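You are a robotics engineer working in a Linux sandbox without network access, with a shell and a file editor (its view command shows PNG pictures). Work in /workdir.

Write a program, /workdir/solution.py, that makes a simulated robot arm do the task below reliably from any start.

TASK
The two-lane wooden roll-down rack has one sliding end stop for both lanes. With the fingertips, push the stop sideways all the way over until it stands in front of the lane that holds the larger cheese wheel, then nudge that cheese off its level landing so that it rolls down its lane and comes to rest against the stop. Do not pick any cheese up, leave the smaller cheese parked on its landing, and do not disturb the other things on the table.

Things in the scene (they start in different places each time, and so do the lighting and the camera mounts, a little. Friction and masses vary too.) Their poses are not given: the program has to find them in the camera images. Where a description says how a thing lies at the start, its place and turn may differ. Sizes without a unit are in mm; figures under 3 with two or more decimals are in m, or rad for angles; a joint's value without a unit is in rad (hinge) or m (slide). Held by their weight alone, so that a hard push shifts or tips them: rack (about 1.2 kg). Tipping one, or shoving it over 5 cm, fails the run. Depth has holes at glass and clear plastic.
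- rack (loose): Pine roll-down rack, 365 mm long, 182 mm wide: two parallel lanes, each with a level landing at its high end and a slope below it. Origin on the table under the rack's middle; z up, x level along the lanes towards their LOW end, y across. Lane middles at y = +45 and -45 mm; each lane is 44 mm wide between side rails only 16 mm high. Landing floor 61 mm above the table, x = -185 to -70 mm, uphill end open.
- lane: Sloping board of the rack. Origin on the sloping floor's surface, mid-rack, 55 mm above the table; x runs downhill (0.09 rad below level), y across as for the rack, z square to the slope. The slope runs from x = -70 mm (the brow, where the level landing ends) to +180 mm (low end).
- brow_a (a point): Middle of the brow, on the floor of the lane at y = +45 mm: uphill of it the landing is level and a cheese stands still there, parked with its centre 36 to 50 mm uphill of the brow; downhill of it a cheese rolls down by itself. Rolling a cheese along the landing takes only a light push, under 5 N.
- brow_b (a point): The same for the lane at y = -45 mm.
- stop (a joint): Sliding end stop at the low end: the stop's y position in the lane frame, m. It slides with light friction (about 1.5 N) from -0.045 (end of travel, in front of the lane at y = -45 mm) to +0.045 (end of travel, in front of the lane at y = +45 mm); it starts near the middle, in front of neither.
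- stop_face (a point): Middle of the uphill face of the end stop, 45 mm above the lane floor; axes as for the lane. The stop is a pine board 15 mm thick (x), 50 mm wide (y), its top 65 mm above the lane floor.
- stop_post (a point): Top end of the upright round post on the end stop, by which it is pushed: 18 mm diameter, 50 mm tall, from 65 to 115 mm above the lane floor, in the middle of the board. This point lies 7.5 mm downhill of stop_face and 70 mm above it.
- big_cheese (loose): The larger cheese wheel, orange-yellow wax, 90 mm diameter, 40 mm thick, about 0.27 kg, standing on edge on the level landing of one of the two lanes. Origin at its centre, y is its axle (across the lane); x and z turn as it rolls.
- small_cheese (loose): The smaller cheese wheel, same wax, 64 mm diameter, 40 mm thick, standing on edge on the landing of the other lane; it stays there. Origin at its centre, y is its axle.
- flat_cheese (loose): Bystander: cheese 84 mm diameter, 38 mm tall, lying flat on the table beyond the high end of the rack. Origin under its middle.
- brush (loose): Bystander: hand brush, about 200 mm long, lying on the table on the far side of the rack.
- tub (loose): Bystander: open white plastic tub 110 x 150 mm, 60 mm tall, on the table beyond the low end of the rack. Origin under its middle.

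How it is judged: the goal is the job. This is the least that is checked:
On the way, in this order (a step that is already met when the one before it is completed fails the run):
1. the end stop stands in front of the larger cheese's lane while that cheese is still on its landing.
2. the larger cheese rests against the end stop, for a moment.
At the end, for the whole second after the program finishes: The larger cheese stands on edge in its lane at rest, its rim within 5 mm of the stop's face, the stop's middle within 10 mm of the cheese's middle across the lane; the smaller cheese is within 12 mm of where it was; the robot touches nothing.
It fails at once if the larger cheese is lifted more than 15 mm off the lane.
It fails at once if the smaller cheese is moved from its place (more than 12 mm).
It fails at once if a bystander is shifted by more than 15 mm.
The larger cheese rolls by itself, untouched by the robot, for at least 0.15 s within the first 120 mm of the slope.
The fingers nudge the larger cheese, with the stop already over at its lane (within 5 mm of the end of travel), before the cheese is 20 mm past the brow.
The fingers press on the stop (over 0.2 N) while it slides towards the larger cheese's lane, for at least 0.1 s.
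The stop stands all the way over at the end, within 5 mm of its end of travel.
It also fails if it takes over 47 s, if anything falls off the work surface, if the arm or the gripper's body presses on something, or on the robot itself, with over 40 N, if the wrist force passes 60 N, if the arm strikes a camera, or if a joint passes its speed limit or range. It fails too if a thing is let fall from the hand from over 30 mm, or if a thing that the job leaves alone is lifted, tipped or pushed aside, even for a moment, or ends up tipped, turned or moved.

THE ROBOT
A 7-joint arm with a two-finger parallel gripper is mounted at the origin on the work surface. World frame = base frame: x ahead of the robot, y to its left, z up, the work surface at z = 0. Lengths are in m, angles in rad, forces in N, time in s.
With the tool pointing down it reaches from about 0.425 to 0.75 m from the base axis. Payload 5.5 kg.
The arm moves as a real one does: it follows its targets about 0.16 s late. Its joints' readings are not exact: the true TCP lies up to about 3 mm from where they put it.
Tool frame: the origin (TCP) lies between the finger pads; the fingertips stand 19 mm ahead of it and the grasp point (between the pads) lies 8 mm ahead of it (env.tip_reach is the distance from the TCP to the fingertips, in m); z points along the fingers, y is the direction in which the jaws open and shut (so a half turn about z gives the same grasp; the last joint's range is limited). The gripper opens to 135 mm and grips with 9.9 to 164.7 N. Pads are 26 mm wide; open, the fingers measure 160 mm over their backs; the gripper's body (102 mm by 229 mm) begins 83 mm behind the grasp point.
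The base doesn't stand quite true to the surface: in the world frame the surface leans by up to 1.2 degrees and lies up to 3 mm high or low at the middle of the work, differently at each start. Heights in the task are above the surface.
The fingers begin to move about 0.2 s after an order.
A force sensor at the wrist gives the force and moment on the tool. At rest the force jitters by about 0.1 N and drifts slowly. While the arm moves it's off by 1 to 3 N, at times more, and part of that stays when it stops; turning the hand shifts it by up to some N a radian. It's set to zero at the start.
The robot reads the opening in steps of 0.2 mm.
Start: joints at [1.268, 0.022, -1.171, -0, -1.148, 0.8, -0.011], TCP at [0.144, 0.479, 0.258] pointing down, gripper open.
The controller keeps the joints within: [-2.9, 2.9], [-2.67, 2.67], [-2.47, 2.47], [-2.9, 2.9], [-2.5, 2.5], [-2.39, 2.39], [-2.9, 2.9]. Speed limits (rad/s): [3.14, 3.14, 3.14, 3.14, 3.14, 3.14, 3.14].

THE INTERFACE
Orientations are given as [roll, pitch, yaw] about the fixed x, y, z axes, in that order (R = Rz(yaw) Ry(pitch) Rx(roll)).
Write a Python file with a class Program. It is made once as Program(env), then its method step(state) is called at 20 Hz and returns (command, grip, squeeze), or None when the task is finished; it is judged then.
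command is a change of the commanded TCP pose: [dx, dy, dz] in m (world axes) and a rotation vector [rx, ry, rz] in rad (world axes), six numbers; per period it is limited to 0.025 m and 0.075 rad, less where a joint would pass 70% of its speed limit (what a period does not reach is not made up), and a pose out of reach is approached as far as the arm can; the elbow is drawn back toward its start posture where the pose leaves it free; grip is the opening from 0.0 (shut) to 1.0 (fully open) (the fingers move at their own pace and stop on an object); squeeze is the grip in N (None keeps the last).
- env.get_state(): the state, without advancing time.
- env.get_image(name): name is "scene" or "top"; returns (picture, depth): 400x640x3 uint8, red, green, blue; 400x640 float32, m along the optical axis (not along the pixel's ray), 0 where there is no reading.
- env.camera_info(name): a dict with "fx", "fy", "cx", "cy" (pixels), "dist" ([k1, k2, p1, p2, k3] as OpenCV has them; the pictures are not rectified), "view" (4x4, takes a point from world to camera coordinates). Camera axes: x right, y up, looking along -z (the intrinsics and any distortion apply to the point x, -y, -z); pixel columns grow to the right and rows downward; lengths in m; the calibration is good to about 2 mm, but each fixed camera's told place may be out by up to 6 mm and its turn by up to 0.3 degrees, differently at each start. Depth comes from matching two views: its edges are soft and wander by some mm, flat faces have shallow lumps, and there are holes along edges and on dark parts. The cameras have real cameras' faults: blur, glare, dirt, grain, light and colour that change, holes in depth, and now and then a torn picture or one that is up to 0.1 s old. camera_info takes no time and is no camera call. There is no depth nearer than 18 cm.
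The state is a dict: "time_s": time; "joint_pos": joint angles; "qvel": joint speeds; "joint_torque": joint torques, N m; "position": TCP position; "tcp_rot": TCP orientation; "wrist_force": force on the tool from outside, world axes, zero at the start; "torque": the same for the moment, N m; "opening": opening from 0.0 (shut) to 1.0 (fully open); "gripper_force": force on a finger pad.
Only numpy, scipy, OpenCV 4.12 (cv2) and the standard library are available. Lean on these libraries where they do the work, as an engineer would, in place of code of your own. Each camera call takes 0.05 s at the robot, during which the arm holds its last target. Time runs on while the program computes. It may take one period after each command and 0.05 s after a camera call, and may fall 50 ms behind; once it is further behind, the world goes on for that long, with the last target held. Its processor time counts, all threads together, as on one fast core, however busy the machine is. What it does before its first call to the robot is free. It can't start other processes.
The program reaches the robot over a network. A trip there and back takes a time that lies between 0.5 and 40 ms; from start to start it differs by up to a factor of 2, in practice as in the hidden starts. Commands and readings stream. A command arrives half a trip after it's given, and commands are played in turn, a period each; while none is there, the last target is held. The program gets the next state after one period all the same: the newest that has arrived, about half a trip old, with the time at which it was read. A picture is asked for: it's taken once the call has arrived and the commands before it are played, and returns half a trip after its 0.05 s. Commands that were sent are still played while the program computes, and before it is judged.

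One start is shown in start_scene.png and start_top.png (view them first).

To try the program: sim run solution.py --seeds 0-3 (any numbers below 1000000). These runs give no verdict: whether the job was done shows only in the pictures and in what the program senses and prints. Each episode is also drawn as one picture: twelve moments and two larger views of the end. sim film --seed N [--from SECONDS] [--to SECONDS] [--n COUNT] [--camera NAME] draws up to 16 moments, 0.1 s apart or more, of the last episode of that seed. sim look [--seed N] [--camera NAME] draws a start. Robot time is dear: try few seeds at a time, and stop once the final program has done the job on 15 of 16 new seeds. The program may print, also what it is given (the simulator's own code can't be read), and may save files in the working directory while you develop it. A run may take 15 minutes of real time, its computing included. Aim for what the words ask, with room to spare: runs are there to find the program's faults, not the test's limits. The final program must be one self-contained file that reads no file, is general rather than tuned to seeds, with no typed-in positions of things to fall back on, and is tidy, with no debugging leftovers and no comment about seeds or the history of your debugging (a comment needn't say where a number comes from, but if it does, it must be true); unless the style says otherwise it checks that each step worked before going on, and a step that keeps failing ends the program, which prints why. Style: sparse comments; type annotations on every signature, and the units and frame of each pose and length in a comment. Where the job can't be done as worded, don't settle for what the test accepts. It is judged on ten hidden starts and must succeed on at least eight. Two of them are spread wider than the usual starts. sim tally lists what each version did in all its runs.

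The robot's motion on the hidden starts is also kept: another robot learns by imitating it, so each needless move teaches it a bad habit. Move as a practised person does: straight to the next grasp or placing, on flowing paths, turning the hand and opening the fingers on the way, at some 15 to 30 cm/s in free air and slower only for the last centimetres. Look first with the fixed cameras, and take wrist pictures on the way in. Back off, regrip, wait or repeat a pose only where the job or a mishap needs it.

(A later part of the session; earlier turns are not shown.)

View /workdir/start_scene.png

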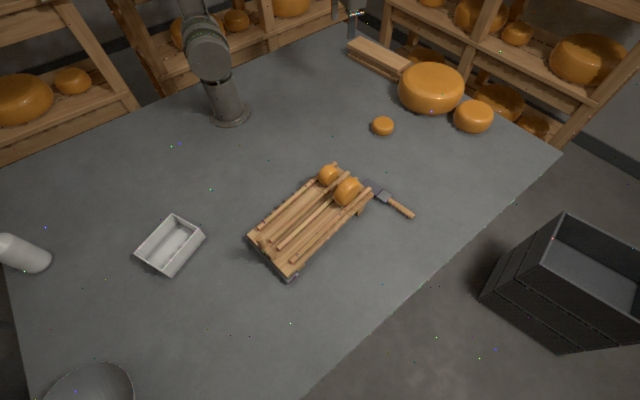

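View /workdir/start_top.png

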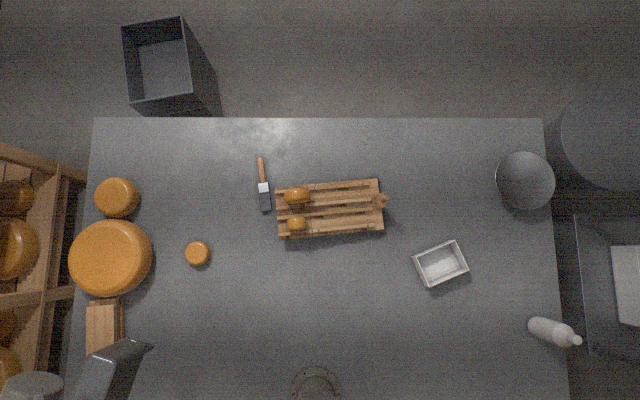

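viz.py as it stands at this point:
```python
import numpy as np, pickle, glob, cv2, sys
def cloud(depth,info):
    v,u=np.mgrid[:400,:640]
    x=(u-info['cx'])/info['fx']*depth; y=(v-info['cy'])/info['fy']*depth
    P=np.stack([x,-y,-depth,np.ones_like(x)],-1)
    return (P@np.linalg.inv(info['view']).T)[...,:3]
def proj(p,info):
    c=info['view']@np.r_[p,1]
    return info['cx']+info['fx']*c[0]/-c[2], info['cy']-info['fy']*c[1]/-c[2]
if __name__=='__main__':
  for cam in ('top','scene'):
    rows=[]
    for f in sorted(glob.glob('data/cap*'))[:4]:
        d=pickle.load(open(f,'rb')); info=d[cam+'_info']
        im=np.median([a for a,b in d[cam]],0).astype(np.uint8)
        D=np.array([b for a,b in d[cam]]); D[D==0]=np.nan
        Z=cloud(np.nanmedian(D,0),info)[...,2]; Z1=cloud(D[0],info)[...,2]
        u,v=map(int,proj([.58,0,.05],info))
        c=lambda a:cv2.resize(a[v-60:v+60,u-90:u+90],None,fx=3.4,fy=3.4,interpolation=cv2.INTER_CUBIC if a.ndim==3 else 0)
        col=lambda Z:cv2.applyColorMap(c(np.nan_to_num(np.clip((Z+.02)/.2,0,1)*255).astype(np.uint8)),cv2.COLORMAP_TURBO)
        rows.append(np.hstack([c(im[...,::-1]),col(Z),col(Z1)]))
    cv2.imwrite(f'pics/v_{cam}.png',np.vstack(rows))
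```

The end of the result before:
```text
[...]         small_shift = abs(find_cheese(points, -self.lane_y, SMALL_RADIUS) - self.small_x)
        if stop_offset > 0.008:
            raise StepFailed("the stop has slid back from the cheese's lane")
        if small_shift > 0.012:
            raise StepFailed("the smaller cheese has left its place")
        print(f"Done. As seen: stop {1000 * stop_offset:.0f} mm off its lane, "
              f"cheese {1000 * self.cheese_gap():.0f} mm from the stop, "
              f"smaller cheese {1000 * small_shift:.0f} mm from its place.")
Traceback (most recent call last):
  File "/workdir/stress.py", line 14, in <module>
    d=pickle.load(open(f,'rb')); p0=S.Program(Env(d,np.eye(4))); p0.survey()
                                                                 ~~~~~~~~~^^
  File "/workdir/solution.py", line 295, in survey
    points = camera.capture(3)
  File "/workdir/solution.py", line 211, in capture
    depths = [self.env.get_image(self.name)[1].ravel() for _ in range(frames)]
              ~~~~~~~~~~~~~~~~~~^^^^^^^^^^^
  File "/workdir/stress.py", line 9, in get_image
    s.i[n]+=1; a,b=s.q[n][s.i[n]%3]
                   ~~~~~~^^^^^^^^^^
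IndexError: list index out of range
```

```bash
cd /workdir; sed -i 's/ and t==0//' stress.py; python3 stress.py
```

```text
 -32 err [ 0.   0.1 -0. ] True [-0.1 -0.1] cheese 0.0 | T 4.0 vmax 0.28 rmin 0.47 post clr 15 cheese clr 55 q7 0.3
  28 err [ 0.2 -0.6 -0. ] True [0.8 0.1] cheese 0.5 | T 3.2 vmax 0.28 rmin 0.47 post clr 15 cheese clr 54 q7 0.6
   3 err [ 0.   0.  -0.1] True [-0.  -0.1] cheese 0.0 | T 3.5 vmax 0.28 rmin 0.49 post clr 15 cheese clr 54 q7 0.2
 -34 err [ 0.2 -0.6 -0. ] True [ 0.7 -0. ] cheese 0.3 | T 3.5 vmax 0.28 rmin 0.49 post clr 15 cheese clr 99 q7 0.6
  83 err [-0.2  0.   0.4] True [ 0.2 -0. ] cheese 0.2 | T 4.2 vmax 0.28 rmin 0.49 post clr 15 cheese clr 99 q7 1.5
  15 err [ 0.2 -0.6 -0. ] True [0.7 0. ] cheese 0.4 | T 3.2 vmax 0.28 rmin 0.47 post clr 15 cheese clr 54 q7 0.3
-170 err [ 0.   0.1 -0.1] True [-0.1 -0. ] cheese 0.0 | T 2.5 vmax 0.28 rmin 0.43 post clr 15 cheese clr 99 q7 0.2
  10 err [-0.   0.   0.1] True [ 0. -0.] cheese 0.0 | T 3.2 vmax 0.28 rmin 0.44 post clr 15 cheese clr 49 q7 0.2
  34 err [0.  0.8 0.2] True [0.5 0. ] cheese -0.9 | T 3.9 vmax 0.28 rmin 0.48 post clr 15 cheese clr 47 q7 0.7
  10 err [-0.1 -0.2  0.3] True [0.1 0.2] cheese -0.2 | T 3.7 vmax 0.28 rmin 0.49 post clr 15 cheese clr 49 q7 0.1
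 -25 err [0.1 0.9 0.1] True [ 0.4 -0.1] cheese -1.0 | T 3.7 vmax 0.28 rmin 0.47 post clr 15 cheese clr 99 q7 0.5
 -68 err [-0.   0.1  0.1] True [ 0.  -0.1] cheese 0.0 | T 3.1 vmax 0.28 rmin 0.36 post clr 15 cheese clr 99 q7 1.3
 156 err [0.2 1.  0. ] True [ 0.3 -0.2] cheese -1.0 | T 3.0 vmax 0.28 rmin 0.50 post clr 15 cheese clr 99 q7 1.1
 -64 err [ 0.  0. -0.] True [-0. -0.] cheese -0.0 | T 3.0 vmax 0.28 rmin 0.28 post clr 15 cheese clr 99 q7 1.3
  -7 err [-0.  -0.1  0.2] True [-0.  -0.1] cheese -0.1 | T 3.8 vmax 0.28 rmin 0.46 post clr 15 cheese clr 47 q7 0.2
   8 err [0.7 0.3 0.3] True [-0.1 -0.6] cheese 0.4 | T 4.2 vmax 0.28 rmin 0.47 post clr 15 cheese clr 46 q7 0.5
  20 err [-0.  -0.1  0. ] True [0. 0.] cheese -0.0 | T 3.1 vmax 0.28 rmin 0.42 post clr 15 cheese clr 50 q7 0.3
 -30 err [0.7 0.4 0.3] True [ 0.1 -0.7] cheese 0.5 | T 2.9 vmax 0.28 rmin 0.35 post clr 15 cheese clr 99 q7 0.8
 -18 err [-0.1 -0.   0.1] True [ 0.3 -0.1] cheese 0.0 | T 3.9 vmax 0.28 rmin 0.43 post clr 15 cheese clr 99 q7 0.2
-161 err [0.6 0.4 0.4] True [ 0.1 -0.7] cheese 0.4 | T 3.2 vmax 0.28 rmin 0.50 post clr 15 cheese clr 99 q7 0.1
-147 err [ 0.   0.  -0.1] True [-0. -0.] cheese 0.0 | T 2.8 vmax 0.28 rmin 0.44 post clr 15 cheese clr 99 q7 0.4
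  12 err [ 0.1  0.  -0.1] True [-0.1 -0. ] cheese 0.0 | T 4.0 vmax 0.28 rmin 0.48 post clr 15 cheese clr 50 q7 0.6
  -9 err [ 0.8 -0.7 -0.1] True [0.2 0.1] cheese -0.6 | T 3.1 vmax 0.28 rmin 0.46 post clr 15 cheese clr 60 q7 0.2
  29 err [ 0.   0.  -0.1] True [-0. -0.] cheese 0.2 | T 3.3 vmax 0.28 rmin 0.47 post clr 15 cheese clr 52 q7 0.7
  -0 err [ 0.8 -0.7 -0.1] True [0.3 0.1] cheese -0.5 | T 3.2 vmax 0.28 rmin 0.49 post clr 15 cheese clr 58 q7 0.1
 178 err [ 0.   0.1 -0. ] True [-0.1 -0.1] cheese -0.1 | T 2.6 vmax 0.28 rmin 0.50 post clr 15 cheese clr 99 q7 0.5
  93 err [ 0.5 -0.7  0.3] True [0.6 0.2] cheese -0.3 | T 3.8 vmax 0.28 rmin 0.50 post clr 15 cheese clr 99 q7 1.6
 103 err [-0.1  0.1  0.1] True [-0.  -0.1] cheese 0.1 | T 3.5 vmax 0.28 rmin 0.50 post clr 15 cheese clr 99 q7 1.4
  15 err [-0.  0.  0.] True [ 0. -0.] cheese 0.0 | T 3.3 vmax 0.28 rmin 0.46 post clr 15 cheese clr 49 q7 0.3
  16 err [0.  0.6 0.2] True [ 0.1 -2.2] cheese 0.3 | T 4.4 vmax 0.28 rmin 0.47 post clr 15 cheese clr 47 q7 0.7
 -33 err [-0.   0.1 -0. ] True [ 0.  -0.1] cheese 0.2 | T 3.2 vmax 0.28 rmin 0.49 post clr 15 cheese clr 99 q7 0.8
  31 err [-0.   0.6  0.3] True [ 0.1 -2.2] cheese 0.2 | T 3.5 vmax 0.28 rmin 0.50 post clr 15 cheese clr 49 q7 0.5
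 140 err [ 0.   0.  -0.1] True [-0.1 -0.1] cheese -0.0 | T 2.8 vmax 0.28 rmin 0.50 post clr 15 cheese clr 99 q7 1.2
 -96 err [0.  0.7 0. ] True [-0.1 -2.3] cheese 0.5 | T 2.9 vmax 0.28 rmin 0.40 post clr 15 cheese clr 99 q7 1.3
 -84 err [-0.   0.1 -0. ] True [ 0.  -0.1] cheese 0.1 | T 2.6 vmax 0.28 rmin 0.43 post clr 15 cheese clr 99 q7 1.2
  30 err [ 0.1  0.  -0.2] True [-0.1  0. ] cheese -0.1 | T 3.8 vmax 0.28 rmin 0.48 post clr 15 cheese clr 49 q7 0.6
   8 err [ 0.4  0.9 -0.1] True [ 0.2 -1.3] cheese 0.4 | T 3.2 vmax 0.28 rmin 0.44 post clr 15 cheese clr 51 q7 0.1
 -33 err [ 0.1  0.1 -0.2] True [-0.1 -0. ] cheese 0.0 | T 3.1 vmax 0.28 rmin 0.34 post clr 15 cheese clr 99 q7 0.7
  30 err [ 0.5  0.9 -0.2] True [ 0.2 -1.2] cheese 0.3 | T 3.9 vmax 0.28 rmin 0.49 post clr 15 cheese clr 49 q7 0.5
-156 err [-0.1 -0.1  0.1] True [0.1 0.1] cheese -0.0 | T 2.0 vmax 0.28 rmin 0.46 post clr 15 cheese clr 99 q7 0.5
 168 err [ 0.4  0.9 -0.1] True [ 0.3 -1.3] cheese 0.5 | T 2.9 vmax 0.28 rmin 0.50 post clr 15 cheese clr 99 q7 0.8
 -93 err [ 0.1  0.1 -0.2] True [-0.1 -0. ] cheese 0.0 | T 3.1 vmax 0.28 rmin 0.32 post clr 15 cheese clr 99 q7 1.6
```

```bash
cd /workdir; md5sum solution.py; cat solution.py wrap.txt > dev.py; sim run dev.py --seeds 100-103 | grep -v drawn; sim run dev.py --seeds 104-107 | grep -v drawn; python3 rep.py 8
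cat > ends.py <<'E'
import pickle,glob,sys,numpy as np,cv2
from viz import proj
T=[]
for f in sorted(glob.glob('runs/*'))[-8:]:
    d=pickle.load(open(f,'rb')); col=[]
    for cam,k in(('top',0),('scene',1)):
      for end in (0,1):
        if cam=='top' and not end: continue
        ims=[r[0] for t,m,r in d['ims'] if m==cam]; im=np.median(ims[-3:] if end else ims[:3],0).astype(np.uint8)
        u,v=map(int,proj((d['log'][0]['poses'][k]@[0,0,.07,1])[:3],d['info'][cam]))
        col.append(cv2.resize(im[v-62:v+62,u-75:u+75,::-1],None,fx=3,fy=3,interpolation=2))
    T.append(np.vstack(col))
cv2.imwrite('pics/e0.png',np.hstack(T[:4])); cv2.imwrite('pics/e1.png',np.hstack(T[4:]))
E
python3 ends.py
```

View /workdir/pics/force.png

View /workdir/pics/e0.png

View /workdir/pics/e1.png

```text
f82c96e058fcf0c725e247f6df206620  solution.py
seed 100: ran (12.79 s, 0.2 s of it while the program computed)
  peaks (forces smoothed over 0.04 s; joint_speed as a share of its limit): {'wrist_N': 4.15, 'joint_speed': 0.22}
  printed:
    The stop is over (felt and seen).
    Done. As seen: stop 1 mm off its lane, cheese -1 mm from the stop, smaller cheese 7 mm from its place.
    runs/1799215517.98.pkl t 10.71 rack [0.466 0.041 0.004] -103.1 lane 0.045 post [0.1759 0.0033] [0.1758 0.0456] cheese -0.1122 0.1198 small -0.1114
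seed 101: ran (13.19 s, 0.27 s of it while the program computed)
  peaks (forces smoothed over 0.04 s; joint_speed as a share of its limit): {'wrist_N': 3.41, 'joint_speed': 0.18}
  printed:
    The stop is over (felt and seen).
    Done. As seen: stop 2 mm off its lane, cheese -5 mm from the stop, smaller cheese 1 mm from its place.
    runs/1799215518.01.pkl t 11.18 rack [ 0.648 -0.072  0.002] -87.4 lane -0.045 post [ 0.1756 -0.0117] [ 0.1762 -0.0428] cheese -0.1046 0.1238 small -0.1206
seed 102: ran (13.22 s, 0.21 s of it while the program computed)
  peaks (forces smoothed over 0.04 s; joint_speed as a share of its limit): {'wrist_N': 2.73, 'joint_speed': 0.19}
  printed:
    The stop is over (seen).
    Done. As seen: stop 3 mm off its lane, cheese 3 mm from the stop, smaller cheese 0 mm from its place.
    runs/1799215519.03.pkl t 11.18 rack [0.501 0.024 0.   ] -95.7 lane -0.045 post [0.1781 0.0016] [ 0.1759 -0.0423] cheese -0.1092 0.116 small -0.1176
seed 103: ran (12.73 s, 0.25 s of it while the program computed)
  peaks (forces smoothed over 0.04 s; joint_speed as a share of its limit): {'wrist_N': 2.82, 'joint_speed': 0.21}
  printed:
    The stop is over (seen).
    Done. As seen: stop 2 mm off its lane, cheese 0 mm from the stop, smaller cheese 1 mm from its place.
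    runs/1799215516.58.pkl t 10.59 rack [ 0.461  0.058 -0.007] -79.3 lane 0.045 post [0.1761 0.0139] [0.1764 0.0472] cheese -0.1128 0.1189 small -0.1132
4 run
seed 104: ran (12.94 s, 0.16 s of it while the program computed)
  peaks (forces smoothed over 0.04 s; joint_speed as a share of its limit): {'wrist_N': 3.6, 'joint_speed': 0.2}
  printed:
    The stop is over (felt and seen).
    Done. As seen: stop 1 mm off its lane, cheese 1 mm from the stop, smaller cheese 7 mm from its place.
    runs/1799215549.07.pkl t 10.89 rack [ 0.525 -0.023 -0.007] -100.4 lane 0.045 post [0.1748 0.0103] [0.1748 0.0462] cheese -0.1169 0.117 small -0.113
seed 105: ran (12.9 s, 0.2 s of it while the program computed)
  peaks (forces smoothed over 0.04 s; joint_speed as a share of its limit): {'wrist_N': 3.51, 'joint_speed': 0.19}
  printed:
    The stop is over (seen).
    Done. As seen: stop 1 mm off its lane, cheese 1 mm from the stop, smaller cheese 2 mm from its place.
    runs/1799215549.51.pkl t 10.75 rack [0.506 0.104 0.008] -89.6 lane -0.045 post [ 0.1767 -0.009 ] [ 0.1765 -0.0458] cheese -0.1109 0.1185 small -0.1164
seed 106: ran (13.42 s, 0.25 s of it while the program computed)
  peaks (forces smoothed over 0.04 s; joint_speed as a share of its limit): {'wrist_N': 3.59, 'joint_speed': 0.21}
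  printed:
    The stop is over (felt and seen).
    Done. As seen: stop 4 mm off its lane, cheese -0 mm from the stop, smaller cheese 11 mm from its place.
    runs/1799215547.43.pkl t 11.38 rack [ 0.481 -0.076 -0.002] -90.7 lane 0.045 post [ 0.1749 -0.0101] [0.1748 0.0492] cheese -0.1105 0.118 small -0.1127
seed 107: ran (14.18 s, 0.22 s of it while the program computed)
  peaks (forces smoothed over 0.04 s; joint_speed as a share of its limit): {'wrist_N': 3.35, 'joint_speed': 0.19}
  printed:
    The stop is over (seen).
    Done. As seen: stop 3 mm off its lane, cheese 0 mm from the stop, smaller cheese 5 mm from its place.
    runs/1799215552.34.pkl t 12.15 rack [ 0.563 -0.092 -0.001] -83.3 lane -0.045 post [ 0.1777 -0.0081] [ 0.1769 -0.0422] cheese -0.1228 0.1197 small -0.1151
4 run
1799215516.58.pkl T 10.6 side 1.0 rack shift [array([1.4, 1.1]), array([1.4, 1. ])] nudge F -1.7 looks [(-113, array([176.2,  46.9])), (118, array([177.1,  46.7])), (119, array([176.4,  47.2]))]
1799215517.98.pkl T 10.7 side 1.0 rack shift [array([1.7, 0.9]), array([1.7, 0.6])] nudge F -2.4 looks [(-112, array([173.6,  45.1])), (118, array([175. ,  44.5])), (120, array([175.8,  45.6]))]
1799215518.01.pkl T 11.2 side -1.0 rack shift [array([ 1.4, -0.6]), array([ 1.4, -0.4])] nudge F -1.7 looks [(-105, array([178.3, -43.6])), (121, array([176.4, -37.9])), (124, array([176.2, -42.8]))]
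1799215519.03.pkl T 11.2 side -1.0 rack shift [array([ 1.6, -1.6]), array([ 1.6, -4.4])] nudge F -0.8 looks [(-109, array([175.7, -44.7])), (120, array([175.8, -43.7])), (116, array([175.9, -42.3]))]
1799215547.43.pkl T 11.4 side 1.0 rack shift [array([2.6, 1.4]), array([ 2.6, -0.7])] nudge F -1.6 looks [(-111, array([174.7,  50.4])), (117, array([176.4,  49.3])), (118, array([174.8,  49.2]))]
1799215549.07.pkl T 10.9 side 1.0 rack shift [array([1. , 0.8]), array([1. , 0.2])] nudge F -2.0 looks [(-117, array([172. ,  46.5])), (116, array([175.1,  47.3])), (117, array([174.8,  46.2]))]
1799215549.51.pkl T 10.8 side -1.0 rack shift [array([2. , 0.1]), array([ 2. , -1.5])] nudge F -1.6 looks [(-111, array([177.8, -42.4])), (117, array([176.3, -44.4])), (119, array([176.5, -45.8]))]
1799215552.34.pkl T 12.2 side -1.0 rack shift [array([ 2.5, -0.9]), array([ 2.4, -5.4])] nudge F -0.7 looks [(-123, array([176.4, -42. ])), (120, array([176.3, -44.3])), (120, array([176.9, -42.2]))]
```

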